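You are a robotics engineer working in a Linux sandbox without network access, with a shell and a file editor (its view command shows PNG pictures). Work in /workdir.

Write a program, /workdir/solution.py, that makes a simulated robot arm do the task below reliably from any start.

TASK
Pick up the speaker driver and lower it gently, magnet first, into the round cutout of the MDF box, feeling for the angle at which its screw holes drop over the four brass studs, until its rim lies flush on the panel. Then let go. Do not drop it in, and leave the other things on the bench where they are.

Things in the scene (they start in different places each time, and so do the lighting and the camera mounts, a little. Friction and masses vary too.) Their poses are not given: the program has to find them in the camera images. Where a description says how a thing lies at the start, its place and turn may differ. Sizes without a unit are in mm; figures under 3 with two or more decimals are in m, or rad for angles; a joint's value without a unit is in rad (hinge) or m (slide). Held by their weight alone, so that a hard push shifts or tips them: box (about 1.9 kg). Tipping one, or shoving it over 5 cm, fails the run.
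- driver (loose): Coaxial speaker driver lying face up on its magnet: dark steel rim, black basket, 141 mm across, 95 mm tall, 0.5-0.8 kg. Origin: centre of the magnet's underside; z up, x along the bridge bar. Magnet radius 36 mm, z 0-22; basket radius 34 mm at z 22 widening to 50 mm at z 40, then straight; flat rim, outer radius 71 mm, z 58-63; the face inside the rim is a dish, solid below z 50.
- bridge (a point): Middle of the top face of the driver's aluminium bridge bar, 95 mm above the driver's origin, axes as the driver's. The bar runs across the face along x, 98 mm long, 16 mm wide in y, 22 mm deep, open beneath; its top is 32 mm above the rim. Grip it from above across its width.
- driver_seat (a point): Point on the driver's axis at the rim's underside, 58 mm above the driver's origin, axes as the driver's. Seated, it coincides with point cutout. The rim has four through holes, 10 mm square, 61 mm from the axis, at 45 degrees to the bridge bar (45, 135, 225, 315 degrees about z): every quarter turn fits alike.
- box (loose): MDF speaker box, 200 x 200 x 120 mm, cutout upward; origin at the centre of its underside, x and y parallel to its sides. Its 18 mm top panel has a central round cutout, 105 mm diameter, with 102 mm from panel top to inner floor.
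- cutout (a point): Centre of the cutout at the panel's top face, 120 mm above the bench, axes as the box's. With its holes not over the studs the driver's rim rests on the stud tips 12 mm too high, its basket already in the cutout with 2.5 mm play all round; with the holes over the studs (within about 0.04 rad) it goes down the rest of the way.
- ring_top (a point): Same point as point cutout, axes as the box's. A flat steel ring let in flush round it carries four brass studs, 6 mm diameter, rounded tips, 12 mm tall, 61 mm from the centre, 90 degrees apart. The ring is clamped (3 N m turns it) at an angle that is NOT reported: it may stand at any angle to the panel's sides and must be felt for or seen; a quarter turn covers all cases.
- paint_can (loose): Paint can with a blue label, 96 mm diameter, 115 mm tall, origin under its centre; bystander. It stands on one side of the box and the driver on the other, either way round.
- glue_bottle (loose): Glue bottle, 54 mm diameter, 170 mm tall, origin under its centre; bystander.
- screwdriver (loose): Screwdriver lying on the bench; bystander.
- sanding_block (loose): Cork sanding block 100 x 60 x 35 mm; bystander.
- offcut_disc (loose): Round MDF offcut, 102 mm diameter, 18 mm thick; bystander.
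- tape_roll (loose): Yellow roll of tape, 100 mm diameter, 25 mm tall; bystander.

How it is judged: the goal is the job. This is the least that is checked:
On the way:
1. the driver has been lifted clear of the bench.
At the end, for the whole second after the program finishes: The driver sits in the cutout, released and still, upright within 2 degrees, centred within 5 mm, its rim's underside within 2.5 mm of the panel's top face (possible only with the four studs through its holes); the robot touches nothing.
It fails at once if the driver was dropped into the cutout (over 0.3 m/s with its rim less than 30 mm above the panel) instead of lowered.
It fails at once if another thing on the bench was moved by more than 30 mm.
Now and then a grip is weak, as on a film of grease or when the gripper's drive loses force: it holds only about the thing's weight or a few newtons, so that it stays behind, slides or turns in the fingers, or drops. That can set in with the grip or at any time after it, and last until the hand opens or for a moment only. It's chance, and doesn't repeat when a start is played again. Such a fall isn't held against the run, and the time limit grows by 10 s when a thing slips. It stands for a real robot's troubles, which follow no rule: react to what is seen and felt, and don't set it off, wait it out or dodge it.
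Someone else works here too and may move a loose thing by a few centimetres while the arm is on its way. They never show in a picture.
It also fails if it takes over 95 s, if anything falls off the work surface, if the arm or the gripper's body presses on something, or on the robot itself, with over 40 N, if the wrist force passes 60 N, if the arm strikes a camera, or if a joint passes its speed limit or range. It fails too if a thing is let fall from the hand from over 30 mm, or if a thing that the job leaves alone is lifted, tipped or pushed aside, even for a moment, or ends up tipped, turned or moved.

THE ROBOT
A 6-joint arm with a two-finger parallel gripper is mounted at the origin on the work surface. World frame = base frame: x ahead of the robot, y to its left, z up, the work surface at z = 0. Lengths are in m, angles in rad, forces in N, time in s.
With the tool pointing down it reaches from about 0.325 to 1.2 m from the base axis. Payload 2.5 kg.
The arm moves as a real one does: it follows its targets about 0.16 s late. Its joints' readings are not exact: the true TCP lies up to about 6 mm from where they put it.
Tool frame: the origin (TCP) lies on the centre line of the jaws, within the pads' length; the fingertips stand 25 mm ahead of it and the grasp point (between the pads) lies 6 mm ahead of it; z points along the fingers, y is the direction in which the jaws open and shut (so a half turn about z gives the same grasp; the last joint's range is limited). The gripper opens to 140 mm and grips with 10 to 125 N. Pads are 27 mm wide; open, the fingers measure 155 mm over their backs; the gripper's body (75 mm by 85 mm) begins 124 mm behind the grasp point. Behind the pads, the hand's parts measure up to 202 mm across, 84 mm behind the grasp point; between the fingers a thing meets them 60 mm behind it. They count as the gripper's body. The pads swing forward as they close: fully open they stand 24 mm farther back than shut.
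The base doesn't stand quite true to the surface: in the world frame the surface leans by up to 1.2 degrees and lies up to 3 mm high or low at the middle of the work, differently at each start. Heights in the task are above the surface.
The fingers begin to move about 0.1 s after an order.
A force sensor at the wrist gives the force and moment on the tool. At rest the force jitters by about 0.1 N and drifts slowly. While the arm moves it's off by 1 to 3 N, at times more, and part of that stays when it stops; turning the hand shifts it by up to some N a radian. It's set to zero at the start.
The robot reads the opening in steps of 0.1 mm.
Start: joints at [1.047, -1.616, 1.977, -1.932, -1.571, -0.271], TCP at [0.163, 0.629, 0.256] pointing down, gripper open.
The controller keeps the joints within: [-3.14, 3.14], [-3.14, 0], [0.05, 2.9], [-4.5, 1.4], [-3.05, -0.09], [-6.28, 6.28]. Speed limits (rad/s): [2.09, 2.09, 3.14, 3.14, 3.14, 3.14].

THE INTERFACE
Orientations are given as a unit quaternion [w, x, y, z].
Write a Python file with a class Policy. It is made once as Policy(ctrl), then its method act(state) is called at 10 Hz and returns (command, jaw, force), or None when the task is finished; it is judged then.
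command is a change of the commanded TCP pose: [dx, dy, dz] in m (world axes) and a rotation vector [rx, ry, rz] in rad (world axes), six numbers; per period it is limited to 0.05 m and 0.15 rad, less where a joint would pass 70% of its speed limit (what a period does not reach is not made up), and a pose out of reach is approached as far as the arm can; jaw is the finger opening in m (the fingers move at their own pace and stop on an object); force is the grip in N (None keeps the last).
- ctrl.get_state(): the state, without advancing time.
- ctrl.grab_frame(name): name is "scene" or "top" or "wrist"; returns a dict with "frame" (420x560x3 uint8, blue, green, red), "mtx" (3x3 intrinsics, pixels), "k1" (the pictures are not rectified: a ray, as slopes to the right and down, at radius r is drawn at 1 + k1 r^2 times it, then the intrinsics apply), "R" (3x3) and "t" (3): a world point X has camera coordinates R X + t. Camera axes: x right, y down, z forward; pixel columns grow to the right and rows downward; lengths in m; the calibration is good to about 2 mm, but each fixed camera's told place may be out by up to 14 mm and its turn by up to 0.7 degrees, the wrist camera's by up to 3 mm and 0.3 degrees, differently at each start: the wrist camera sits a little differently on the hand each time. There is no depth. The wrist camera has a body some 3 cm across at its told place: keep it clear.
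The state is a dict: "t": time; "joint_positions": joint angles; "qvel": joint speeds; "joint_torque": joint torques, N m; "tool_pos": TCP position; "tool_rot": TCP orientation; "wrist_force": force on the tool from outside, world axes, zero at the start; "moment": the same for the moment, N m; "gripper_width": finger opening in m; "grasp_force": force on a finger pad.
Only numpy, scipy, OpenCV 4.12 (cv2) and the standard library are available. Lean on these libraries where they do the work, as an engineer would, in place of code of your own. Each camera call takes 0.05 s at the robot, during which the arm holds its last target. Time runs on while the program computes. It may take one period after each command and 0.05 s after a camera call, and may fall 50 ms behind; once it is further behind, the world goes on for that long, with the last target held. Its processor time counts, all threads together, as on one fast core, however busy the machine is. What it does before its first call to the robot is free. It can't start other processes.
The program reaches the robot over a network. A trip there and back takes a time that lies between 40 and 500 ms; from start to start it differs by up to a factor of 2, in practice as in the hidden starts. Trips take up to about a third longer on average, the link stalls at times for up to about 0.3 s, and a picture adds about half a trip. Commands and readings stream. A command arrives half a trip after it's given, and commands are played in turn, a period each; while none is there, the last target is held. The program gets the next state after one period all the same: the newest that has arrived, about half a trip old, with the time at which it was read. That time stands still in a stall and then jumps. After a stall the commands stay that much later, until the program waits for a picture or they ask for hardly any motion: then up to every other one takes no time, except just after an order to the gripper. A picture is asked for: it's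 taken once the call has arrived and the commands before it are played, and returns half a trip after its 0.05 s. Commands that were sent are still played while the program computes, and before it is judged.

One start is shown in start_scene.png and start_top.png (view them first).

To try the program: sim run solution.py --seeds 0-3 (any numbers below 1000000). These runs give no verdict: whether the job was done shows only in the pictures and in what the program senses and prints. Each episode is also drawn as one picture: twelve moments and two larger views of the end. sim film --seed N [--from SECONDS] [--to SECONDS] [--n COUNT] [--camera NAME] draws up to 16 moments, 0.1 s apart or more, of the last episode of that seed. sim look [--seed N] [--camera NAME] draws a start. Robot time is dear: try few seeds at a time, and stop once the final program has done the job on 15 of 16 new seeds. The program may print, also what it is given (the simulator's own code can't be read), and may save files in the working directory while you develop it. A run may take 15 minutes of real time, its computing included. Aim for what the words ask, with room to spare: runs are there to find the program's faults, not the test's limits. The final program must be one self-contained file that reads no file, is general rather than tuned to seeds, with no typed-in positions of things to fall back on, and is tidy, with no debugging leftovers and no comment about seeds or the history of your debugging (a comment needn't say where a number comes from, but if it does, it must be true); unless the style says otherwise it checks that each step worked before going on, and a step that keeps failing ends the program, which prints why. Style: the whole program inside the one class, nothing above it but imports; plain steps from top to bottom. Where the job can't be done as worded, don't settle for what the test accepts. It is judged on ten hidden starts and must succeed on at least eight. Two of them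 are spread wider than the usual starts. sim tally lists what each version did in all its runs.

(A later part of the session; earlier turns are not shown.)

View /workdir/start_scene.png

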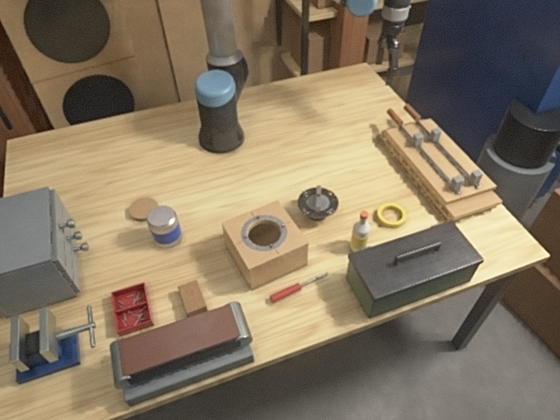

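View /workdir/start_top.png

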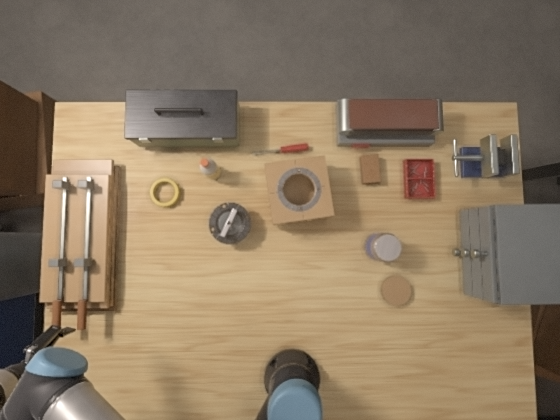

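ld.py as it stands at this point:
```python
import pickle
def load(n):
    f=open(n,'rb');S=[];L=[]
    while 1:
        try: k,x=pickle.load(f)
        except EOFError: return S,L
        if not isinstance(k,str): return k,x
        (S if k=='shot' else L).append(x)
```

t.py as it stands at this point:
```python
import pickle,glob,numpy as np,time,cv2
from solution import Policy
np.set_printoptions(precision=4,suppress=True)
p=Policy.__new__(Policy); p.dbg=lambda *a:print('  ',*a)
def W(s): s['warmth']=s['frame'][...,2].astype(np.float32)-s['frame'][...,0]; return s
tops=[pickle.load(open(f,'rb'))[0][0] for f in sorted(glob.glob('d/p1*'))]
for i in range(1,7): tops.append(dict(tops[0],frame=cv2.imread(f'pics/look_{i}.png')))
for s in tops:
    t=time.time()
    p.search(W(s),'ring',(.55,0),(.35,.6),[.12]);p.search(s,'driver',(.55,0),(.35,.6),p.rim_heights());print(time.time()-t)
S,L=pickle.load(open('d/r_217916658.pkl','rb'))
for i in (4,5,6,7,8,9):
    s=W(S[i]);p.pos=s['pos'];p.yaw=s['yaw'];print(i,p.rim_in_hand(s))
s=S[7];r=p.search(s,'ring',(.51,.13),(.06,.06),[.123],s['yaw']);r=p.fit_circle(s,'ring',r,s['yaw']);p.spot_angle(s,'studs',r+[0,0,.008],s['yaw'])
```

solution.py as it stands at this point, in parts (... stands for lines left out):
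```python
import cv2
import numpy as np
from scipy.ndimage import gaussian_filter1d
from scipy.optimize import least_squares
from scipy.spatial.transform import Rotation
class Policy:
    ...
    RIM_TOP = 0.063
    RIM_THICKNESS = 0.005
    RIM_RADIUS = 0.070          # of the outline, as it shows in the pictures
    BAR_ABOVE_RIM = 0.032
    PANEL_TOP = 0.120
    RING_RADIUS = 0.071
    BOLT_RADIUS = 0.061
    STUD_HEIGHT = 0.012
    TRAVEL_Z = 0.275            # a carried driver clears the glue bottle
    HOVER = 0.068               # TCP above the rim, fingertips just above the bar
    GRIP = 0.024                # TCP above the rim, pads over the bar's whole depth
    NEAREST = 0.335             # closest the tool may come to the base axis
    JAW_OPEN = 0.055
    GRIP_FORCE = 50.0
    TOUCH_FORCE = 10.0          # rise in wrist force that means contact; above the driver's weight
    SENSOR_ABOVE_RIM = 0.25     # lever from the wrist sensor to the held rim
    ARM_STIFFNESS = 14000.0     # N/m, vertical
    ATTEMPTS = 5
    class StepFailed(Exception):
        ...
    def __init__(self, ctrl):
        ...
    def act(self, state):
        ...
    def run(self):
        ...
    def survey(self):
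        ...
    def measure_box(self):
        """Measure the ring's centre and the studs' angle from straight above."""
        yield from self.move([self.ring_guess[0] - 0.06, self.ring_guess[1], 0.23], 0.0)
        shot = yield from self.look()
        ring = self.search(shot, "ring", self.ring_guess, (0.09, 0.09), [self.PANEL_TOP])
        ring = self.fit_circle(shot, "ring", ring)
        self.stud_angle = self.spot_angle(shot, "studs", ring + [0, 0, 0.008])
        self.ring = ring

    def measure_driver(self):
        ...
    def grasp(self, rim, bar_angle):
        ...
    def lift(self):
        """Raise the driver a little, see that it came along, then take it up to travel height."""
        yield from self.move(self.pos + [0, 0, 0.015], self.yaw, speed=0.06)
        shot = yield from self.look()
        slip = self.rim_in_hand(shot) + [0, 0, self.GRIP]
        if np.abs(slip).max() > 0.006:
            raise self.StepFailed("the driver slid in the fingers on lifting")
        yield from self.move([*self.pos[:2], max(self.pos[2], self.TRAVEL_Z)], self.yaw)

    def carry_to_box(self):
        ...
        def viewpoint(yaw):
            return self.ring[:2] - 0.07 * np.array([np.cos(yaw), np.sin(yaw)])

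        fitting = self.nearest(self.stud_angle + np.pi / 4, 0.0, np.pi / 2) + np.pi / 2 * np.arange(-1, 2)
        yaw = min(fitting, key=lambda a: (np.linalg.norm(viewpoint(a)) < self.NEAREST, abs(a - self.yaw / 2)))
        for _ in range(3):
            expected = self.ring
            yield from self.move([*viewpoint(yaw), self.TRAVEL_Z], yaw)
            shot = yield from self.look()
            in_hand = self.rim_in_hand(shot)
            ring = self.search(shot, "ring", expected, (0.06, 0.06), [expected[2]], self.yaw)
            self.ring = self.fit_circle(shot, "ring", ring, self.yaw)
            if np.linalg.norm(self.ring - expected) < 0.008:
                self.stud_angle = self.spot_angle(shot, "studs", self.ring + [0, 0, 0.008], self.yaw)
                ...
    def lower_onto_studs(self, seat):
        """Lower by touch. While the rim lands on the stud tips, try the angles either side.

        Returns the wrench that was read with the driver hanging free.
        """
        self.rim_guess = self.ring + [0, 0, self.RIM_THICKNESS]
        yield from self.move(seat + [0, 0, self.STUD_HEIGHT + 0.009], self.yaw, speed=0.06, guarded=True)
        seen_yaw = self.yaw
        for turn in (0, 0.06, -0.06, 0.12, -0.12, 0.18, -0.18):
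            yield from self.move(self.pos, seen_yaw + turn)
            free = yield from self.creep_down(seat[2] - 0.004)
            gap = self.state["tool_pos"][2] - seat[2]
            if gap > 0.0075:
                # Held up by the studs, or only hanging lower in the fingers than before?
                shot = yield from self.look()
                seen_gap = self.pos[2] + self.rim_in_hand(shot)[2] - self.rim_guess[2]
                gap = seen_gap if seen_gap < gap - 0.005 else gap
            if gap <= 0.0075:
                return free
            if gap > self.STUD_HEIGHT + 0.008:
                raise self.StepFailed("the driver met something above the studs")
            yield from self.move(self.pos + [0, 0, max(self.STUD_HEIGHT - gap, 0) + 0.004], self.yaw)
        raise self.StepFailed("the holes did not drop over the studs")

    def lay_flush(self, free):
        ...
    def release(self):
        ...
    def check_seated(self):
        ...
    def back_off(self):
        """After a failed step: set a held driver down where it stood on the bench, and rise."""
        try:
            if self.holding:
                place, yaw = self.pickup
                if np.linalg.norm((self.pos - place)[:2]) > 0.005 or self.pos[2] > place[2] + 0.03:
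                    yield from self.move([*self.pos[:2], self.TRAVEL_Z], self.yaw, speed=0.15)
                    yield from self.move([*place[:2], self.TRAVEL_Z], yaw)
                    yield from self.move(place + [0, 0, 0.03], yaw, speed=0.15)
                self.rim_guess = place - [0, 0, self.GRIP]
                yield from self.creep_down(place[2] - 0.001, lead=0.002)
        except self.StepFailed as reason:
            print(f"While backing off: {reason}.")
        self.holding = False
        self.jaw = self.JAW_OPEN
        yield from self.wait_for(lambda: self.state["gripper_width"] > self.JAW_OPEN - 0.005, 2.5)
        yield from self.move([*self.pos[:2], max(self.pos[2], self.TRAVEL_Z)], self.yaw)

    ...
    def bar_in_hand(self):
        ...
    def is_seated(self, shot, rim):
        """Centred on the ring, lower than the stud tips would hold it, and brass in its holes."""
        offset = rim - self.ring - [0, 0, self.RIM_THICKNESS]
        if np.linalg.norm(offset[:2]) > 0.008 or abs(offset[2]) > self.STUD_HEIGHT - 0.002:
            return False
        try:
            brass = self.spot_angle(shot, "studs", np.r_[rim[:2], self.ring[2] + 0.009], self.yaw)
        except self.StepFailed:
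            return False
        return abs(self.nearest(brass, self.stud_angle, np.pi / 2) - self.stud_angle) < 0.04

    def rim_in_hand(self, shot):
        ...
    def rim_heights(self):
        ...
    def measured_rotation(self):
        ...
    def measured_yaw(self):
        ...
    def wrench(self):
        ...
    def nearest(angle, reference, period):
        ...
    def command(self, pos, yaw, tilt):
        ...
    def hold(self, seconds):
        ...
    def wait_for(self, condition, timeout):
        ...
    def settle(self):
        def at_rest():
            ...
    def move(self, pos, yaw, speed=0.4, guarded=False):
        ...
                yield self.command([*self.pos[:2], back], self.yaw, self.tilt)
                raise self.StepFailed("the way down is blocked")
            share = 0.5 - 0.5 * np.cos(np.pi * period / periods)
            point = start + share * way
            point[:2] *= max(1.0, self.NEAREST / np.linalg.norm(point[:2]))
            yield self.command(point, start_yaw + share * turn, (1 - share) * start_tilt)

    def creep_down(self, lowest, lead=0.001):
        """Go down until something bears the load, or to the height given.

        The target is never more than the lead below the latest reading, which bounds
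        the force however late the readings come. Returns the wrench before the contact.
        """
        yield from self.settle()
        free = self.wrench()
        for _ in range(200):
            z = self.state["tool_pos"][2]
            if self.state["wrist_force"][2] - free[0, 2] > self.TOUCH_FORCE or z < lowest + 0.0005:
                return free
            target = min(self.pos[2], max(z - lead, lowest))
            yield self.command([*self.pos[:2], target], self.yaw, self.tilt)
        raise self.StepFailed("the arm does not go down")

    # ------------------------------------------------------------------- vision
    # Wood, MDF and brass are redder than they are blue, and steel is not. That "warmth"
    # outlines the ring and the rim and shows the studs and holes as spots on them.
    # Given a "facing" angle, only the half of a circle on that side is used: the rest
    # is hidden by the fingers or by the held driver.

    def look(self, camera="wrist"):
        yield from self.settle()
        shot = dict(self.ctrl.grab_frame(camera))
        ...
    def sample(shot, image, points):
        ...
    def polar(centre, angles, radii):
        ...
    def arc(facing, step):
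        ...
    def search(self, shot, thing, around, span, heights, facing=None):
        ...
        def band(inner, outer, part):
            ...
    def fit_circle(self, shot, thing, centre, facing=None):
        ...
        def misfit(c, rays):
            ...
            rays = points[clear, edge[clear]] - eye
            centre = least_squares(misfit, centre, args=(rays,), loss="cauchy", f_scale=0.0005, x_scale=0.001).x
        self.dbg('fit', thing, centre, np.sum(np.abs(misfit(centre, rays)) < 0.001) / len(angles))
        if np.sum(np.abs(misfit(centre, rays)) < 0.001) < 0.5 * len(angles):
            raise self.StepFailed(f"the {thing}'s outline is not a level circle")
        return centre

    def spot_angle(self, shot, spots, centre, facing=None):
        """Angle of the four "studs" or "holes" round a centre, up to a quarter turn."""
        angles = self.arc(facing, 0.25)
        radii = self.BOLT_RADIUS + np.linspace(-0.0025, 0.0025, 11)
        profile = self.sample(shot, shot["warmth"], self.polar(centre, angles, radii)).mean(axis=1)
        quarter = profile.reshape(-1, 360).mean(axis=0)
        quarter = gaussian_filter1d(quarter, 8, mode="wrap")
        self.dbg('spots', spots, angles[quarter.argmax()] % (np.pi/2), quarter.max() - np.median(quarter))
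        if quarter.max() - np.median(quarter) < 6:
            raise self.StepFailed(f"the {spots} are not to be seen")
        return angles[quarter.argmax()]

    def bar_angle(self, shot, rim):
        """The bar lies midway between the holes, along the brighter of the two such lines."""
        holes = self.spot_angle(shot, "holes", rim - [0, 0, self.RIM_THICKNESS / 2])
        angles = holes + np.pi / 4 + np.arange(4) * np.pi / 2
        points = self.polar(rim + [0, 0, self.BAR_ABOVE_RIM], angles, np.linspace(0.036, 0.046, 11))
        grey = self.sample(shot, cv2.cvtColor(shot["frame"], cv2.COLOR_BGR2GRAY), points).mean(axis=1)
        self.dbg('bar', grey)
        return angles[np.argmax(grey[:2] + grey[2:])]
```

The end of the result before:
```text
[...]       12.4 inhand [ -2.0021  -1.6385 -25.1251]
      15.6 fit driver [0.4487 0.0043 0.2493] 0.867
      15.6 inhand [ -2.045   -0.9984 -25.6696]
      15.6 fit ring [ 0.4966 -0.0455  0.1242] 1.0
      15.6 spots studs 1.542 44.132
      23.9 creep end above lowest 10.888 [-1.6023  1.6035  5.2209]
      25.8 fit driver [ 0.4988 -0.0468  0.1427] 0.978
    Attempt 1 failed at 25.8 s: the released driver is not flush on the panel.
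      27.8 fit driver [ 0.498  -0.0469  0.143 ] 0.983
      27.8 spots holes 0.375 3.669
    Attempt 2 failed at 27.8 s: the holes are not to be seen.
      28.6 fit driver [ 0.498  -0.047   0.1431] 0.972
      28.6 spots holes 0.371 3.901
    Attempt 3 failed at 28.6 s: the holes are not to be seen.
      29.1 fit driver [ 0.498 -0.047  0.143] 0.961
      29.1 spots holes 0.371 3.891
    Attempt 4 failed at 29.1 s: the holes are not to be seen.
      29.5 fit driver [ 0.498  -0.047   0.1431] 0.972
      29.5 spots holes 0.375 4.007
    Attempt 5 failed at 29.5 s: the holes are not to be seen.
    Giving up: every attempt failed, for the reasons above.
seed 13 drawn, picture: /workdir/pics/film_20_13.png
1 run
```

```bash
cd /workdir; python3 - <<'E'
s=open('solution.py').read()
a=s.index('    def bar_angle')
s=s[:a]+'''    def bar_angle(self, shot, rim):
        """Direction of the bar: the strip through its middle whose ends most outshine their flanks."""
        angles = np.radians(np.arange(0, 360, 0.5))
        grey = cv2.cvtColor(shot["frame"], cv2.COLOR_BGR2GRAY).astype(np.float32)
        strips = self.polar(rim + [0, 0, self.BAR_ABOVE_RIM], angles, np.linspace(0.03, 0.047, 12))
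        sideways = self.polar(0.0, angles + np.pi / 2, np.ones(1))

        def brightness(offsets):
            return np.mean([self.sample(shot, grey, strips + y * sideways) for y in offsets], axis=(0, 2))

        flanks = np.linspace(0.009, 0.016, 5)
        contrast = brightness(np.linspace(-0.007, 0.007, 9)) - brightness(np.r_[flanks, -flanks])
        contrast = contrast.reshape(2, -1).mean(axis=0)
        self.dbg('bar', angles[contrast.argmax()], contrast.max())
        if contrast.max() < 15:
            raise self.StepFailed("the bridge bar is not to be seen")
        return angles[contrast.argmax()]
'''
open('solution.py','w').write(s)
E
cat > t.py <<'E'
import pickle,glob,numpy as np,time,cv2
from solution import Policy
from ld import load
np.set_printoptions(precision=4,suppress=True)
p=Policy.__new__(Policy); D={}
p.dbg=lambda *a:D.__setitem__(a[0],a[1:])
def W(s): s['warmth']=s['frame'][...,2].astype(np.float32)-s['frame'][...,0]; return s
for f in sorted(glob.glob('d/r_*')):
    S,L=load(f);out=[]
    for s in S[2:]:
        if s['cam']!='wrist' or not .045<s['st']['gripper_width']<.07: continue
        try:
            r=p.search(W(s),'driver',s['pos']+[.02,0,0],(.09,.09),p.rim_heights());r=p.fit_circle(s,'driver',r)
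            b=p.bar_angle(s,r)
        except p.StepFailed as e: out.append(str(e)); continue
        try: h=p.spot_angle(s,'h',r-[0,0,.0025])+np.pi/4
        except p.StepFailed: h=np.nan
        out.append('%.2f/%+.3f/%.0f'%(b,b-p.nearest(h,b,np.pi/2),D['bar'][1]))
    print(f,*out)
E
python3 t.py
```

```text
d/r_182068857.pkl 2.34/-0.009/103 2.34/+0.004/87 0.93/+0.000/93
d/r_182068878.pkl 0.00/+0.000/117 0.01/+0.017/111 0.68/+0.004/113
d/r_182069349.pkl 1.51/+0.004/85 1.54/+0.044/68 1.98/+0.026/94
d/r_182069855.pkl 0.45/+0.000/98 0.45/+0.009/87 0.45/+0.000/101 0.45/+0.004/88 0.38/+0.000/84
d/r_183892240.pkl 1.75/-0.009/81 1.75/-0.013/59 1.76/+0.004/64 0.79/+0.004/65
d/r_183892244.pkl 0.00/+0.000/117 0.01/+0.017/111 0.68/+0.004/112
d/r_183892247.pkl 1.48/+0.000/108 1.46/-0.031/92 1.46/-0.013/90 2.90/+0.000/116
d/r_183892254.pkl 2.05/-0.000/89 2.07/+0.026/81 2.21/+0.017/92
d/r_184153462.pkl 3.07/+0.000/113 3.08/+0.022/103 3.05/-0.004/112 3.07/+0.022/102 2.60/+0.004/104
d/r_185791349.pkl 1.72/-0.004/90 1.72/-0.004/60 1.72/-0.004/88 1.72/-0.004/58 1.91/+0.039/83
d/r_186301996.pkl 0.67/+0.000/107 0.66/+0.004/107 0.68/-0.009/107 0.68/+0.022/98 0.75/+0.013/97
d/r_186735229.pkl 2.50/+0.000/103 2.50/+0.000/86 2.72/+nan/103 2.72/+nan/109 2.72/+nan/107 2.72/+nan/108 2.72/+nan/108
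d/r_217912238.pkl 0.54/+0.004/112 0.55/+0.009/94 0.55/+0.017/89 0.65/+0.004/86
d/r_217916658.pkl 2.65/+0.004/72 2.65/+0.013/73 2.65/+0.013/63 2.81/+0.004/87
```

```bash
cd /workdir; i=13; for m in studs edge; do (cat solution.py wrap.txt; sed "s/@@/$m/" inj.txt) > dev_$m.py; sim run dev_$m.py --seeds $i; i=$((i+1)); done
```

```text
seed 13: ran (48.79 s, 0.81 s of it while the program computed)
  peaks (forces smoothed over 0.04 s; joint_speed as a share of its limit): {'wrist_N': 13.96, 'joint_speed': 0.43}; upsets: ['driver was moved 32 mm at 2.5 s']
  printed:
    /workdir/d/r_187468310.pkl
      4.4 fit ring [ 0.4987 -0.0457  0.1242] 0.978
      4.4 spots studs 1.54 40.989
      6.8 fit driver [0.4076 0.3033 0.0714] 0.906
      8.7 fit driver [0.4062 0.3037 0.0711] 0.778
      12.4 fit driver [0.4041 0.302  0.0849] 0.944
      12.4 inhand [ -2.0487  -1.6502 -25.1848]
      15.6 fit driver [0.4487 0.0042 0.2492] 0.867
      15.6 inhand [ -2.0564  -1.0361 -25.7913]
      15.6 fit ring [ 0.4966 -0.0454  0.1244] 1.0
      15.6 spots studs 1.542 44.777
      24.2 creep end above lowest 10.651 [-1.8176  1.8888  5.5183]
      26.1 fit driver [ 0.4989 -0.0468  0.1429] 0.989
    Attempt 1 failed at 26.1 s: the released driver is not flush on the panel.
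      28.1 fit driver [ 0.4981 -0.0469  0.1431] 0.972
      29.7 fit driver [ 0.4984 -0.0467  0.1435] 0.778
      33.4 fit driver [ 0.4985 -0.0485  0.153 ] 0.689
      33.4 inhand [  0.0512  -1.8139 -29.4239]
      35.6 fit driver [0.4461 0.0046 0.2473] 0.867
      35.6 inhand [ -2.4255  -0.8498 -27.7443]
      35.6 fit ring [ 0.4964 -0.0458  0.1242] 1.0
      35.6 spots studs 1.54 45.407
      44.9 creep end above lowest 3.267 [-0.7883  2.0204  4.8982]
      45.2 level [-3.7468  1.2443 19.3804] [-0.0352 -0.0091  0.    ] [0. 0. 0.]
      47.1 fit driver [ 0.4975 -0.0468  0.133 ] 1.0
      47.1 spots studs 1.547 39.5
    Done: the driver is seated.
seed 13 drawn, picture: /workdir/pics/film_21_13.png
1 run
seed 14: ran (49.33 s, 1.28 s of it while the program computed)
  peaks (forces smoothed over 0.04 s; joint_speed as a share of its limit): {'wrist_N': 14.0, 'joint_speed': 0.49}
  printed:
    /workdir/d/r_187970619.pkl
      4.5 fit ring [ 0.5354 -0.0642  0.1228] 1.0
      4.5 spots studs 1.065 40.307
      6.9 fit driver [0.4517 0.3057 0.0638] 0.917
      8.7 fit driver [0.452  0.3061 0.0625] 0.783
      12.4 fit driver [0.451  0.305  0.0732] 0.956
      12.4 inhand [ -0.9429  -1.1212 -28.3187]
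      15.8 fit driver [ 0.4682 -0.0844  0.2458] 0.822
      15.8 inhand [  0.0509  -0.8344 -29.1746]
      15.8 fit ring [ 0.5356 -0.0645  0.1229] 1.0
      15.8 spots studs 1.067 40.838
    Attempt 1 failed at 18.9 s: injected: dropped on the edge.
      27.7 fit driver [ 0.5379 -0.0634  0.1414] 0.961
      29.2 fit driver [ 0.5388 -0.0634  0.1408] 0.794
      32.9 fit driver [ 0.5385 -0.0643  0.1546] 0.967
      32.9 inhand [ -0.2852  -0.9413 -25.2435]
      35.1 fit driver [ 0.4685 -0.0848  0.2489] 0.811
      35.1 inhand [  0.133   -0.8612 -26.1437]
      35.1 fit ring [ 0.536  -0.0644  0.1226] 1.0
      35.1 spots studs 1.069 43.196
      45.4 creep end above lowest 3.679 [-2.4127  1.3565  7.0288]
      45.8 level [-3.7228  0.9226 18.4204] [-0.0085 -0.0023  0.    ] [0. 0. 0.]
      47.7 fit driver [ 0.5374 -0.0639  0.1327] 0.989
      47.7 spots studs 1.071 35.737
    Done: the driver is seated.
seed 14 drawn, picture: /workdir/pics/film_22_14.png
1 run
```

```bash
cd /workdir; python3 - <<'E'
s=open('solution.py').read()
def rep(a,b):
    global s
    assert s.count(a)==1,a
    s=s.replace(a,b)
rep('''        yield from self.move(seat + [0, 0, self.STUD_HEIGHT + 0.009], self.yaw, speed=0.06, guarded=True)
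''','''        yield from self.move(seat + [0, 0, self.CREEP_FROM], self.yaw, speed=0.06, guarded=True)
''')
rep("self.creep_down(seat[2] - 0.004)","self.creep_down(seat[2] - 0.004, slow_below=seat[2] + self.STUD_HEIGHT + 0.005)")
rep("self.creep_down(place[2] - 0.001, lead=0.002)","self.creep_down(place[2] - 0.001, slow_below=place[2] + 0.003)")
rep("self.move(place + [0, 0, 0.03], yaw","self.move(place + [0, 0, self.CREEP_FROM], yaw")
rep("self.pos[2] > place[2] + 0.03:","self.pos[2] > place[2] + self.CREEP_FROM:")
rep("def creep_down(self, lowest, lead=0.001):","def creep_down(self, lowest, slow_below):")
rep('''            target = min(''','''            lead = 0.001 if z < slow_below else 0.0025
            target = min(''')
rep("never more than the lead below","never more than a short lead below")
rep("for _ in range(200):","for _ in range(250):")
rep('''    NEAREST =''','''    CREEP_FROM = 0.045          # above this, the fingertips clear the bar of a driver that has slipped out
    NEAREST =''')
rep("np.abs(slip).max() > 0.006","np.abs(slip).max() > 0.008")
rep('''    def spot_angle(self, shot, spots, centre, facing=None):
        """Angle of the four "studs" or "holes" round a centre, up to a quarter turn."""''','''    def find_studs(self, shot, centre, facing=None):
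        """Angle of the four studs round the ring's centre, up to a quarter turn."""''')
rep('''        profile = self.sample(shot, shot["warmth"], self.polar(centre, angles, radii)).mean(axis=1)
''','''        heads = self.polar(centre + [0, 0, 0.7 * self.STUD_HEIGHT], angles, radii)
        profile = self.sample(shot, shot["warmth"], heads).mean(axis=1)
''')
rep('self.spot_angle(shot, "studs", ring + [0, 0, 0.008])','self.find_studs(shot, ring)')
rep('self.spot_angle(shot, "studs", self.ring + [0, 0, 0.008], self.yaw)','self.find_studs(shot, self.ring, self.yaw)')
rep('self.spot_angle(shot, "studs", np.r_[rim[:2], self.ring[2] + 0.009], self.yaw)','self.find_studs(shot, np.r_[rim[:2], self.ring[2]], self.yaw)')
rep('f"the {spots} are not to be seen"','"the studs are not to be seen"')
rep("self.dbg('spots', spots,","self.dbg('spots',")
rep("shows the studs and holes as spots on them","shows the studs as spots on them")
open('dbg_solution.py','w').write(s)
open('solution.py','w').write(''.join(l for l in s.splitlines(True) if 'self.dbg(' not in l))
E
for s in $(seq 20 49); do sim look --seed $s --camera top; done | awk '{print $2}' > looks.txt
cat > t.py <<'E'
import pickle,glob,numpy as np,cv2
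from dbg_solution import Policy
p=Policy.__new__(Policy); D=[]
p.dbg=lambda *a:D.append(a)
base=pickle.load(open(sorted(glob.glob('d/p1*'))[0],'rb'))[0][0];ims=[]
for f in open('looks.txt').read().split():
    s=dict(base,frame=cv2.imread(f));s['warmth']=s['frame'][...,2].astype(np.float32)-s['frame'][...,0]
    im=s['frame'].copy()
    for th,h,c in(('ring',[.12],(0,255,0)),('driver',p.rim_heights(),(0,0,255))):
        x=p.search(s,th,(.55,0),(.35,.6),h);y=s['mtx']@(s['R']@x+s['t']);cv2.circle(im,(int(y[0]/y[2]),int(y[1]/y[2])),26,c,2)
        cv2.putText(im,'%.0f z%.0f'%(D[-1][-1],x[2]*1000),(110+150*(th=='driver'),325),0,.6,c,2)
    ims.append(im[110:335,100:480])
cv2.imwrite('m.png',np.vstack([np.hstack(ims[i:i+5]) for i in range(0,30,5)]))
E
python3 t.py
```

View /workdir/m.png

```bash
cd /workdir; cat solution.py
```

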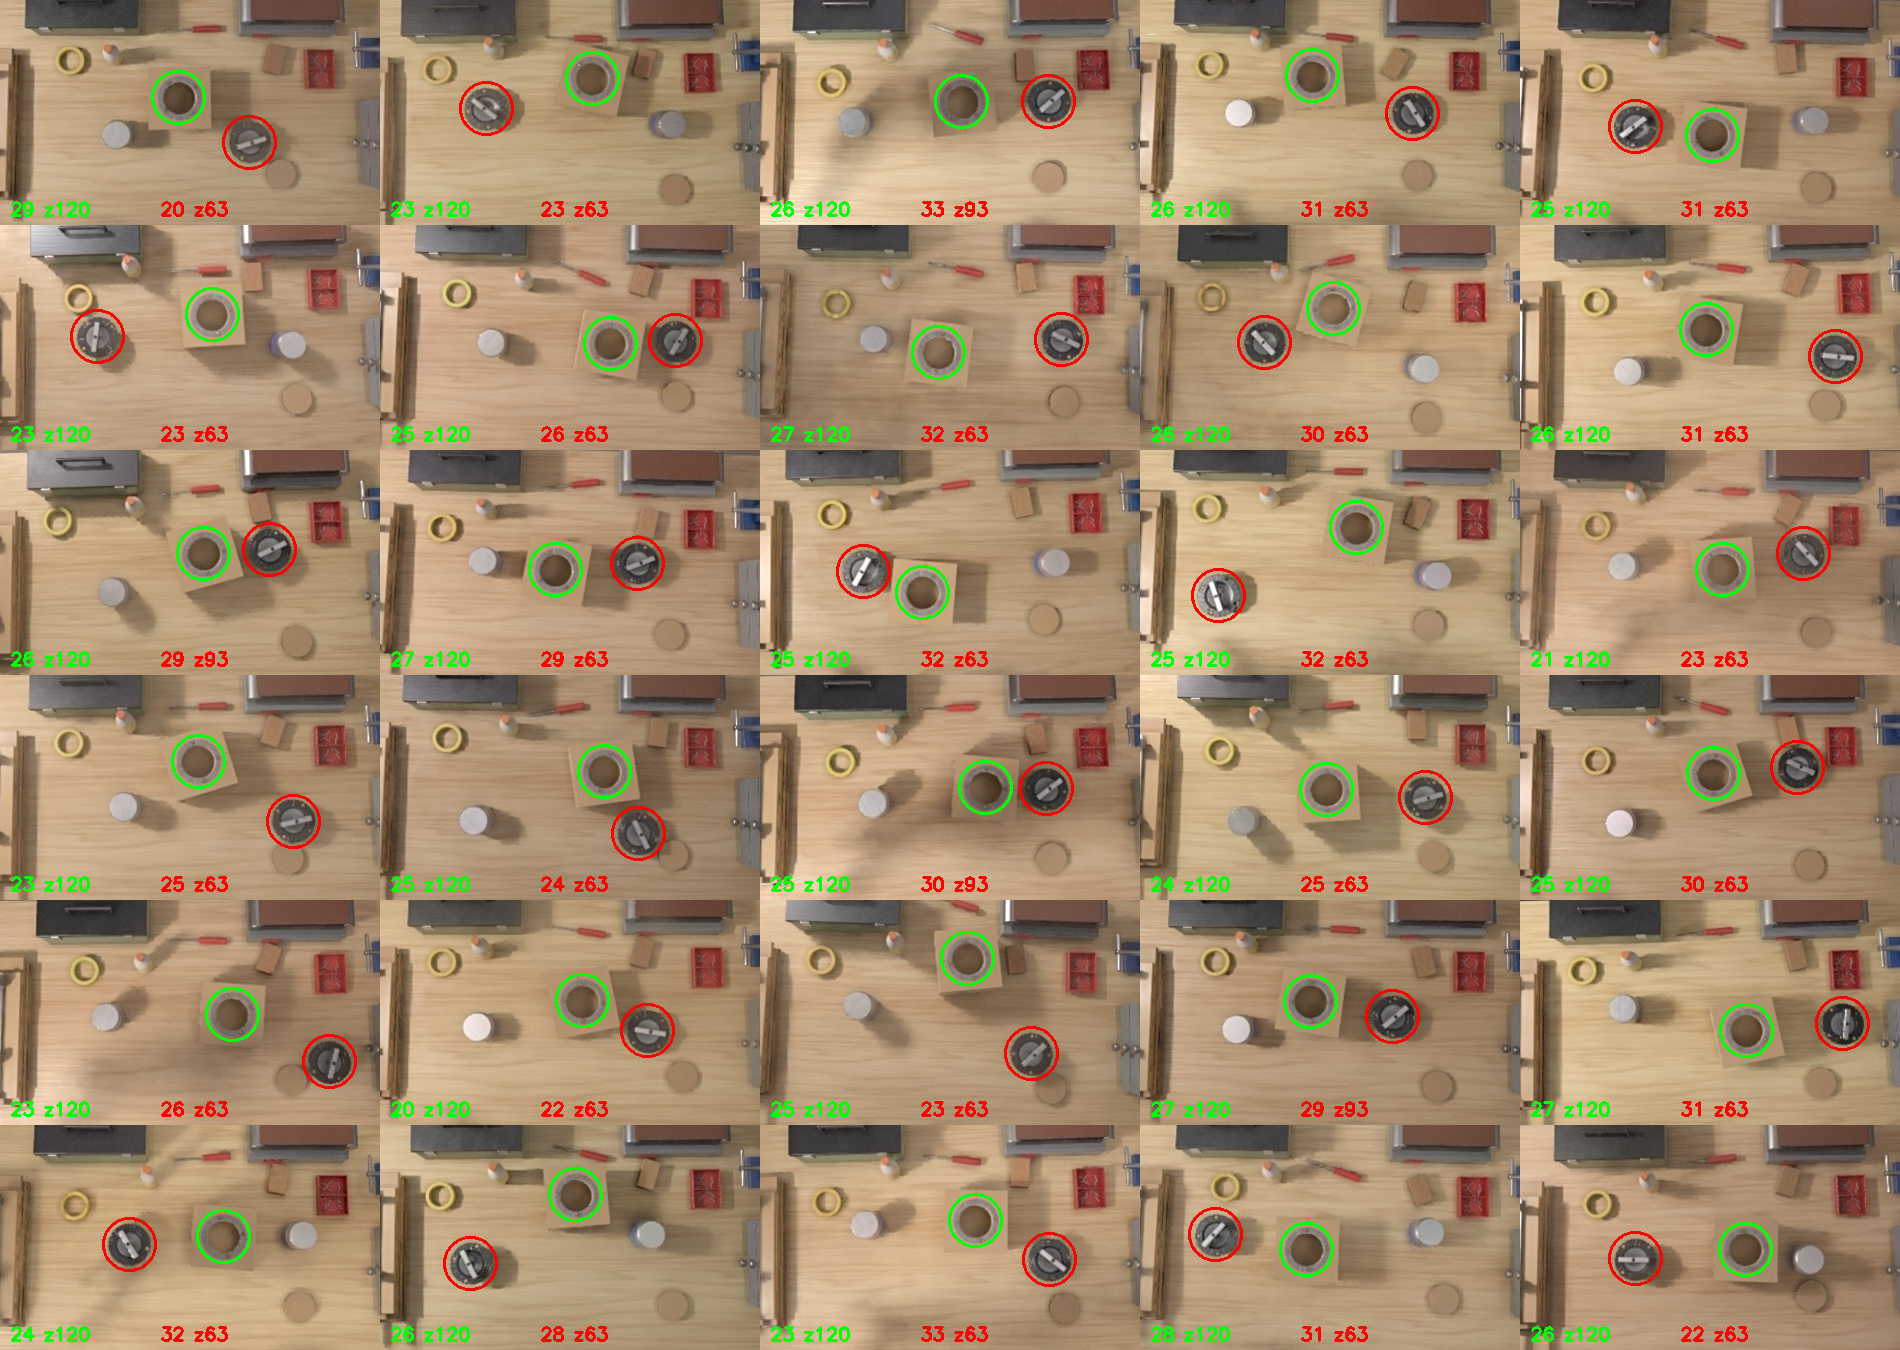

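```text
import cv2
import numpy as np
from scipy.ndimage import gaussian_filter1d
from scipy.optimize import least_squares
from scipy.spatial.transform import Rotation


class Policy:
    """Seats the speaker driver on the four studs of the box.

    The top camera finds things roughly and the wrist camera measures them. The held
    driver and the ring are measured in one picture, so the errors of the camera mount
    and of the joints cancel. The last stretch is done by touch.

    The steps are generators that yield one command a period. The tool points down
    throughout. Lengths are in m; "rim" and "ring" are the centres of their top faces.
    """

    RIM_TOP = 0.063
    RIM_THICKNESS = 0.005
    RIM_RADIUS = 0.070          # of the outline, as it shows in the pictures
    BAR_ABOVE_RIM = 0.032
    PANEL_TOP = 0.120
    RING_RADIUS = 0.071
    BOLT_RADIUS = 0.061
    STUD_HEIGHT = 0.012

    TRAVEL_Z = 0.275            # a carried driver clears the glue bottle
    HOVER = 0.068               # TCP above the rim, fingertips just above the bar
    GRIP = 0.024                # TCP above the rim, pads over the bar's whole depth
    CREEP_FROM = 0.045          # above this, the fingertips clear the bar of a driver that has slipped out
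    NEAREST = 0.335             # closest the tool may come to the base axis
    JAW_OPEN = 0.055
    GRIP_FORCE = 50.0
    TOUCH_FORCE = 10.0          # rise in wrist force that means contact; above the driver's weight
    SENSOR_ABOVE_RIM = 0.25     # lever from the wrist sensor to the held rim
    ARM_STIFFNESS = 14000.0     # N/m, vertical
    ATTEMPTS = 5

    class StepFailed(Exception):
        """A step's check did not pass; the message says why."""

    def __init__(self, ctrl):
        self.ctrl = ctrl
        self.state = ctrl.get_state()
        self.pos = np.array(self.state["tool_pos"], float)      # commanded TCP
        self.yaw = self.measured_yaw()                          # commanded heading of tool x
        self.tilt = np.zeros(3)                                 # commanded lean, a rotation vector
        self.jaw = self.JAW_OPEN
        self.home = self.pos, self.yaw
        self.holding = False
        self.ring = self.ring_guess = self.stud_angle = None
        self.rim_guess = None                                   # None: ask the top camera
        self.pickup = None                                      # tool pose of a grasp on the bench
        self.steps = self.run()

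    def act(self, state):
        self.state = state
        return next(self.steps, None)

    # ------------------------------------------------------------------ the job

    def run(self):
        for attempt in range(1, self.ATTEMPTS + 1):
            try:
                yield from self.survey()
                if self.ring is None:
                    yield from self.measure_box()
                shot, rim = yield from self.measure_driver()
                if not self.is_seated(shot, rim):
                    yield from self.grasp(rim, self.bar_angle(shot, rim))
                    yield from self.lift()
                    seat = yield from self.carry_to_box()
                    free = yield from self.lower_onto_studs(seat)
                    yield from self.lay_flush(free)
                    yield from self.release()
                    yield from self.check_seated()
                print("Done: the driver is seated.")
                return
            except self.StepFailed as reason:
                print(f"Attempt {attempt} failed at {self.state['t']:.1f} s: {reason}.")
                yield from self.back_off()
        print("Giving up: every attempt failed, for the reasons above.")

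    def survey(self):
        """Find whatever has no known place in the top camera, with the arm out of the way."""
        if self.rim_guess is not None and self.ring is not None:
            return
        yield from self.move(*self.home)
        shot = yield from self.look("top")
        middle, span = (0.55, 0.0), (0.35, 0.6)
        if self.ring is None:
            self.ring_guess = self.search(shot, "ring", middle, span, [self.PANEL_TOP])
        self.rim_guess = self.search(shot, "driver", middle, span, self.rim_heights())

    def measure_box(self):
        """Measure the ring's centre and the studs' angle from straight above."""
        yield from self.move([self.ring_guess[0] - 0.06, self.ring_guess[1], 0.23], 0.0)
        shot = yield from self.look()
        ring = self.search(shot, "ring", self.ring_guess, (0.09, 0.09), [self.PANEL_TOP])
        ring = self.fit_circle(shot, "ring", ring)
        self.stud_angle = self.find_studs(shot, ring)
        self.ring = ring

    def measure_driver(self):
        """Look at the driver from above; returns the picture and the rim's centre."""
        guess, self.rim_guess = self.rim_guess, None
        yield from self.move([guess[0] - 0.05, guess[1], self.TRAVEL_Z], 0.0)
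        shot = yield from self.look()
        rim = self.search(shot, "driver", guess, (0.09, 0.09), self.rim_heights())
        self.rim_guess = self.fit_circle(shot, "driver", rim)
        return shot, self.rim_guess

    def grasp(self, rim, bar_angle):
        """Hover until the driver is seen right under the hand, go down and close on the bar."""
        # Of the two equal grasps, take the one with the camera towards the middle of the bench.
        yaw = self.nearest(bar_angle, -0.8 * np.sign(rim[1]), np.pi)
        for _ in range(4):
            yield from self.move(rim + [0, 0, self.HOVER], yaw)
            shot = yield from self.look()
            rim = self.search(shot, "driver", rim, (0.07, 0.07), [rim[2]], self.yaw)
            rim = self.rim_guess = self.fit_circle(shot, "driver", rim)
            yaw = self.nearest(self.bar_angle(shot, rim), yaw, np.pi)
            if np.linalg.norm((rim - self.pos)[:2]) < 0.006 and abs(yaw - self.yaw) < 0.1:
                break
        else:
            raise self.StepFailed("the driver does not stay under the hand")

        yield from self.move(rim + [0, 0, self.GRIP], yaw, speed=0.06, guarded=True)
        yield from self.settle()
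        if self.pickup is None or self.pos[2] < self.pickup[0][2] + 0.006:
            self.pickup = self.pos, self.yaw
        self.jaw = 0.0
        yield from self.wait_for(lambda: self.state["gripper_width"] < 0.02, 2.5)
        yield from self.hold(0.4)
        if not self.bar_in_hand() or self.state["grasp_force"] < self.GRIP_FORCE / 2:
            raise self.StepFailed("the fingers did not get a firm hold of the bar")
        self.holding = True

    def lift(self):
        """Raise the driver a little, see that it came along, then take it up to travel height."""
        yield from self.move(self.pos + [0, 0, 0.015], self.yaw, speed=0.06)
        shot = yield from self.look()
        slip = self.rim_in_hand(shot) + [0, 0, self.GRIP]
        if np.abs(slip).max() > 0.008:
            raise self.StepFailed("the driver slid in the fingers on lifting")
        yield from self.move([*self.pos[:2], max(self.pos[2], self.TRAVEL_Z)], self.yaw)

    def carry_to_box(self):
        """Stop short of the cutout, where the ring shows past the driver, and line the two up.

        Returns the tool position at which the rim lies on the panel.
        """
        def viewpoint(yaw):
            return self.ring[:2] - 0.07 * np.array([np.cos(yaw), np.sin(yaw)])

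        fitting = self.nearest(self.stud_angle + np.pi / 4, 0.0, np.pi / 2) + np.pi / 2 * np.arange(-1, 2)
        yaw = min(fitting, key=lambda a: (np.linalg.norm(viewpoint(a)) < self.NEAREST, abs(a - self.yaw / 2)))
        for _ in range(3):
            expected = self.ring
            yield from self.move([*viewpoint(yaw), self.TRAVEL_Z], yaw)
            shot = yield from self.look()
            in_hand = self.rim_in_hand(shot)
            ring = self.search(shot, "ring", expected, (0.06, 0.06), [expected[2]], self.yaw)
            self.ring = self.fit_circle(shot, "ring", ring, self.yaw)
            if np.linalg.norm(self.ring - expected) < 0.008:
                self.stud_angle = self.find_studs(shot, self.ring, self.yaw)
                yaw = self.nearest(self.stud_angle + np.pi / 4, yaw, np.pi / 2)
                if abs(yaw - self.yaw) < 0.1:
                    break
        else:
            raise self.StepFailed("the box does not stay in one place")
        if np.linalg.norm(in_hand[:2]) > 0.01:
            raise self.StepFailed("the driver has turned in the fingers")

        seat = self.ring + [0, 0, self.RIM_THICKNESS] - in_hand
        magnet_over_studs = self.RIM_TOP - self.RIM_THICKNESS + self.STUD_HEIGHT
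        yield from self.move(seat + [0, 0, magnet_over_studs + 0.015], yaw)
        return seat

    def lower_onto_studs(self, seat):
        """Lower by touch. While the rim lands on the stud tips, try the angles either side.

        Returns the wrench that was read with the driver hanging free.
        """
        self.rim_guess = self.ring + [0, 0, self.RIM_THICKNESS]
        yield from self.move(seat + [0, 0, self.CREEP_FROM], self.yaw, speed=0.06, guarded=True)
        seen_yaw = self.yaw
        for turn in (0, 0.06, -0.06, 0.12, -0.12, 0.18, -0.18):
            yield from self.move(self.pos, seen_yaw + turn)
            free = yield from self.creep_down(seat[2] - 0.004, slow_below=seat[2] + self.STUD_HEIGHT + 0.005)
            gap = self.state["tool_pos"][2] - seat[2]
            if gap > 0.0075:
                # Held up by the studs, or only hanging lower in the fingers than before?
                shot = yield from self.look()
                seen_gap = self.pos[2] + self.rim_in_hand(shot)[2] - self.rim_guess[2]
                gap = seen_gap if seen_gap < gap - 0.005 else gap
            if gap <= 0.0075:
                return free
            if gap > self.STUD_HEIGHT + 0.008:
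                raise self.StepFailed("the driver met something above the studs")
            yield from self.move(self.pos + [0, 0, max(self.STUD_HEIGHT - gap, 0) + 0.004], self.yaw)
        raise self.StepFailed("the holes did not drop over the studs")

    def lay_flush(self, free):
        """The panel leans a little, so one edge lands first: tip the rim down about that edge."""
        last_edge = None
        for _ in range(10):
            yield from self.hold(0.3)
            force, moment = self.wrench() - free
            if force[2] < self.TOUCH_FORCE / 2:
                return
            pressure_centre = (np.cross([0, 0, 1], moment) - self.SENSOR_ABOVE_RIM * force * [1, 1, 0]) / force[2]
            offset = np.linalg.norm(pressure_centre)
            edge = pressure_centre / offset
            if offset < 0.6 * self.RIM_RADIUS or (last_edge is not None and edge @ last_edge < 0):
                return
            last_edge = edge
            tip = 0.007 * np.cross(edge, [0, 0, 1])
            pivot = self.RIM_RADIUS * edge - [0, 0, self.GRIP + self.RIM_THICKNESS]
            ease = [0, 0, (force[2] - self.TOUCH_FORCE) / self.ARM_STIFFNESS]
            before = self.measured_rotation()
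            yield self.command(self.pos - np.cross(tip, pivot) + ease, self.yaw, self.tilt + tip)
            yield from self.wait_for(lambda: (self.measured_rotation() * before.inv()).magnitude() > 0.003, 1.2)
        raise self.StepFailed("the rim does not come to lie flush")

    def release(self):
        """Open the fingers and draw them up clear of the bar."""
        self.holding = False
        self.jaw = self.JAW_OPEN
        yield from self.wait_for(lambda: self.state["gripper_width"] > self.JAW_OPEN - 0.005, 2.5)
        yield from self.move(self.pos + [0, 0, 0.08], self.yaw, speed=0.15)

    def check_seated(self):
        shot = yield from self.look()
        rim = self.fit_circle(shot, "driver", self.rim_guess, self.yaw)
        if not self.is_seated(shot, rim):
            raise self.StepFailed("the released driver is not flush on the panel")

    def back_off(self):
        """After a failed step: set a held driver down where it stood on the bench, and rise."""
        try:
            if self.holding:
                place, yaw = self.pickup
                if np.linalg.norm((self.pos - place)[:2]) > 0.005 or self.pos[2] > place[2] + self.CREEP_FROM:
                    yield from self.move([*self.pos[:2], self.TRAVEL_Z], self.yaw, speed=0.15)
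                    yield from self.move([*place[:2], self.TRAVEL_Z], yaw)
                    yield from self.move(place + [0, 0, self.CREEP_FROM], yaw, speed=0.15)
                self.rim_guess = place - [0, 0, self.GRIP]
                yield from self.creep_down(place[2] - 0.001, slow_below=place[2] + 0.003)
        except self.StepFailed as reason:
            print(f"While backing off: {reason}.")
        self.holding = False
        self.jaw = self.JAW_OPEN
        yield from self.wait_for(lambda: self.state["gripper_width"] > self.JAW_OPEN - 0.005, 2.5)
        yield from self.move([*self.pos[:2], max(self.pos[2], self.TRAVEL_Z)], self.yaw)

    # ------------------------------------------------------------------- checks

    def bar_in_hand(self):
        return 0.008 < self.state["gripper_width"] < 0.022

    def is_seated(self, shot, rim):
        """Centred on the ring, lower than the stud tips would hold it, and brass in its holes."""
        offset = rim - self.ring - [0, 0, self.RIM_THICKNESS]
        if np.linalg.norm(offset[:2]) > 0.008 or abs(offset[2]) > self.STUD_HEIGHT - 0.002:
            return False
        try:
            brass = self.find_studs(shot, np.r_[rim[:2], self.ring[2]], self.yaw)
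        except self.StepFailed:
            return False
        return abs(self.nearest(brass, self.stud_angle, np.pi / 2) - self.stud_angle) < 0.04

    def rim_in_hand(self, shot):
        """Where the held driver's rim is, from the commanded TCP, in world axes."""
        heights = self.pos[2] - self.GRIP - np.linspace(0, 0.03, 4)
        rim = self.search(shot, "driver", self.pos, (0.015, 0.015), heights, self.yaw)
        return self.fit_circle(shot, "driver", rim, self.yaw) - self.pos

    def rim_heights(self):
        """The rim's possible heights, from standing on the bench to standing on the box."""
        return self.RIM_TOP + np.linspace(0, self.PANEL_TOP, 5)

    # ------------------------------------------------------------------- motion

    def measured_rotation(self):
        return Rotation.from_quat(self.state["tool_rot"], scalar_first=True)

    def measured_yaw(self):
        axes = self.measured_rotation().as_matrix()
        return np.arctan2(axes[1, 0], axes[0, 0])

    def wrench(self):
        return np.array([self.state["wrist_force"], self.state["moment"]])

    @staticmethod
    def nearest(angle, reference, period):
        """The angle, plus whole periods, that lies nearest the reference."""
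        return angle + period * np.round((reference - angle) / period)

    def command(self, pos, yaw, tilt):
        """One period's command towards a pose. Fails the step if the driver has left the hand."""
        if self.holding and not self.bar_in_hand():
            self.holding = False
            if np.linalg.norm((self.pos - self.rim_guess)[:2]) > 0.03:
                self.rim_guess = None
            raise self.StepFailed("the driver slipped out of the fingers")
        turn = (Rotation.from_rotvec(tilt) * Rotation.from_euler("z", yaw - self.yaw)
                * Rotation.from_rotvec(-self.tilt))
        change = np.r_[pos - self.pos, turn.as_rotvec()]
        self.pos, self.yaw, self.tilt = np.array(pos, float), yaw, tilt
        return change, self.jaw, self.GRIP_FORCE

    def hold(self, seconds):
        for _ in range(round(seconds * 10)):
            yield self.command(self.pos, self.yaw, self.tilt)

    def wait_for(self, condition, timeout):
        for _ in range(round(timeout * 10)):
            if condition():
                return
            yield self.command(self.pos, self.yaw, self.tilt)

    def settle(self):
        def at_rest():
            turn = self.nearest(self.measured_yaw(), self.yaw, 2 * np.pi) - self.yaw
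            return (np.linalg.norm(self.state["tool_pos"] - self.pos) < 0.0015 and abs(turn) < 0.005
                    and np.abs(self.state["qvel"]).max() < 0.01)
        yield from self.wait_for(at_rest, 2.0)
        if np.linalg.norm(self.state["tool_pos"] - self.pos) > 0.005:
            self.pos = np.array(self.state["tool_pos"], float)
            self.yaw = self.nearest(self.measured_yaw(), self.yaw, 2 * np.pi)
            raise self.StepFailed("the arm did not get to its target")

    def move(self, pos, yaw, speed=0.4, guarded=False):
        """Go in a straight line to an upright pose, smoothly; speed is the peak speed."""
        start, start_yaw, start_tilt, start_force = self.pos, self.yaw, self.tilt, self.state["wrist_force"]
        way, turn = np.asarray(pos) - start, yaw - start_yaw
        length = np.linalg.norm(way)
        closest = np.linalg.norm(np.linspace(start, pos, 20)[:, :2], axis=1).min()
        speed = min(speed, 0.9 * max(closest, self.NEAREST))        # spares the base joint
        seconds = max(np.pi / 2 * length / speed, np.pi / 2 * abs(turn) / 1.2, 2 * np.sqrt(length))
        periods = int(np.ceil(10 * seconds))
        for period in range(1, periods + 1):
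            if guarded and np.linalg.norm(self.state["wrist_force"] - start_force) > 2 * self.TOUCH_FORCE:
                back = min(self.state["tool_pos"][2], self.pos[2] + 0.04)
                yield self.command([*self.pos[:2], back], self.yaw, self.tilt)
                raise self.StepFailed("the way down is blocked")
            share = 0.5 - 0.5 * np.cos(np.pi * period / periods)
            point = start + share * way
            point[:2] *= max(1.0, self.NEAREST / np.linalg.norm(point[:2]))
            yield self.command(point, start_yaw + share * turn, (1 - share) * start_tilt)

    def creep_down(self, lowest, slow_below):
        """Go down until something bears the load, or to the height given.

        The target is never more than a short lead below the latest reading, which bounds
        the force however late the readings come. Returns the wrench before the contact.
        """
        yield from self.settle()
        free = self.wrench()
        for _ in range(250):
            z = self.state["tool_pos"][2]
            if self.state["wrist_force"][2] - free[0, 2] > self.TOUCH_FORCE or z < lowest + 0.0005:
                return free
            lead = 0.001 if z < slow_below else 0.0025
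            target = min(self.pos[2], max(z - lead, lowest))
            yield self.command([*self.pos[:2], target], self.yaw, self.tilt)
        raise self.StepFailed("the arm does not go down")

    # ------------------------------------------------------------------- vision
    # Wood, MDF and brass are redder than they are blue, and steel is not. That "warmth"
    # outlines the ring and the rim and shows the studs as spots on them.
    # Given a "facing" angle, only the half of a circle on that side is used: the rest
    # is hidden by the fingers or by the held driver.

    def look(self, camera="wrist"):
        yield from self.settle()
        shot = dict(self.ctrl.grab_frame(camera))
        shot["warmth"] = shot["frame"][..., 2].astype(np.float32) - shot["frame"][..., 0]
        return shot

    @staticmethod
    def sample(shot, image, points):
        """The image's values at a grid of world points."""
        local = points @ shot["R"].T + shot["t"]
        rays = local[..., :2] / local[..., 2:]
        rays *= 1 + shot["k1"] * np.sum(rays ** 2, axis=-1, keepdims=True)
        pixels = rays * np.diag(shot["mtx"])[:2] + shot["mtx"][:2, 2]
        return cv2.remap(image, pixels.astype(np.float32), None, cv2.INTER_LINEAR)

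    @staticmethod
    def polar(centre, angles, radii):
        """A level grid of points round a centre: a row an angle, a column a radius."""
        outward = np.stack([np.cos(angles), np.sin(angles), np.zeros_like(angles)], axis=-1)
        return centre + outward[:, None] * radii[:, None]

    @staticmethod
    def arc(facing, step):
        if facing is None:
            return np.radians(np.arange(0, 360, step))
        return facing + np.radians(np.arange(-90, 90, step) + step / 2)

    def search(self, shot, thing, around, span, heights, facing=None):
        """Rough centre of the "ring" or the "driver": a steel band with wood all round it."""
        cell, pad = 0.003, 28
        kx, ky = np.mgrid[-pad:pad + 1, -pad:pad + 1] * cell
        radius, bearing = np.hypot(kx, ky), np.arctan2(ky, kx)
        sectors = [np.cos(bearing - angle) > np.cos(np.radians(15)) for angle in self.arc(facing, 30)]
        used = np.any(sectors, axis=0)

        def band(inner, outer, part):
            mask = (radius > inner) & (radius < outer) & part
            return mask / mask.sum()

        edges = [band(0.073, 0.083, part) - band(0.057, 0.067, part) for part in sectors]
        if thing == "ring":
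            middle = band(0.03, 0.048, used) - band(0.057, 0.067, used)
        else:
            middle = band(0.073, 0.083, used) - band(0.0, 0.048, used)

        nx, ny = (np.array(span) / cell).astype(int) + pad
        x, y = np.mgrid[-nx:nx + 1, -ny:ny + 1] * cell
        best_score, best = 0.0, None
        for height in heights:
            grid = np.dstack([x + around[0], y + around[1], np.full_like(x, height)])
            warmth = np.clip(self.sample(shot, shot["warmth"], grid), -5, 45)
            contrast = np.sort([cv2.filter2D(warmth, -1, edge) for edge in edges], axis=0)
            weakest = contrast[1:len(edges) * 2 // 3].mean(axis=0)
            score = np.minimum(weakest, 2 * cv2.filter2D(warmth, -1, middle))[pad:-pad, pad:-pad]
            grid = grid[pad:-pad, pad:-pad]
            score[np.hypot(grid[..., 0], grid[..., 1]) < 0.25] = 0      # the robot's foot
            if score.max() > best_score:
                best_score, best = score.max(), grid[np.unravel_index(score.argmax(), score.shape)]
        if best_score < 10:
            raise self.StepFailed(f"the {thing} is not to be seen")
        return best

    def fit_circle(self, shot, thing, centre, facing=None):
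        """Exact centre of the "ring" or the "driver" from its outline; its size gives the height."""
        radius = self.RING_RADIUS if thing == "ring" else self.RIM_RADIUS
        angles = self.arc(facing, 2)
        warmth = cv2.GaussianBlur(shot["warmth"], (0, 0), 0.7)
        eye = -shot["R"].T @ shot["t"]

        def misfit(c, rays):
            points = eye + rays * (c[2] - eye[2]) / rays[:, 2:]
            return np.linalg.norm((points - c)[:, :2], axis=1) - radius

        for reach in (0.008, 0.004, 0.003):
            points = self.polar(centre, angles, radius + np.arange(-reach, reach, 0.0001))
            profiles = cv2.GaussianBlur(self.sample(shot, warmth, points), (0, 1), sigmaX=4)
            slope = np.gradient(profiles, axis=1)
            edge = slope.argmax(axis=1)
            clear = (slope.max(axis=1) > 0.3) & (edge > 3) & (edge < slope.shape[1] - 4)
            if clear.mean() < 0.3:
                raise self.StepFailed(f"the {thing}'s outline is not clear")
            rays = points[clear, edge[clear]] - eye
            centre = least_squares(misfit, centre, args=(rays,), loss="cauchy", f_scale=0.0005, x_scale=0.001).x
        if np.sum(np.abs(misfit(centre, rays)) < 0.001) < 0.5 * len(angles):
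            raise self.StepFailed(f"the {thing}'s outline is not a level circle")
        return centre

    def find_studs(self, shot, centre, facing=None):
        """Angle of the four studs round the ring's centre, up to a quarter turn."""
        angles = self.arc(facing, 0.25)
        radii = self.BOLT_RADIUS + np.linspace(-0.0025, 0.0025, 11)
        heads = self.polar(centre + [0, 0, 0.7 * self.STUD_HEIGHT], angles, radii)
        profile = self.sample(shot, shot["warmth"], heads).mean(axis=1)
        quarter = profile.reshape(-1, 360).mean(axis=0)
        quarter = gaussian_filter1d(quarter, 8, mode="wrap")
        if quarter.max() - np.median(quarter) < 6:
            raise self.StepFailed("the studs are not to be seen")
        return angles[quarter.argmax()]

    def bar_angle(self, shot, rim):
        """Direction of the bar: the strip through its middle whose ends most outshine their flanks."""
        angles = np.radians(np.arange(0, 360, 0.5))
        grey = cv2.cvtColor(shot["frame"], cv2.COLOR_BGR2GRAY).astype(np.float32)
        strips = self.polar(rim + [0, 0, self.BAR_ABOVE_RIM], angles, np.linspace(0.03, 0.047, 12))
        sideways = self.polar(0.0, angles + np.pi / 2, np.ones(1))

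        def brightness(offsets):
            return np.mean([self.sample(shot, grey, strips + y * sideways) for y in offsets], axis=(0, 2))

        flanks = np.linspace(0.009, 0.016, 5)
        contrast = brightness(np.linspace(-0.007, 0.007, 9)) - brightness(np.r_[flanks, -flanks])
        contrast = contrast.reshape(2, -1).mean(axis=0)
        if contrast.max() < 15:
            raise self.StepFailed("the bridge bar is not to be seen")
        return angles[contrast.argmax()]
```

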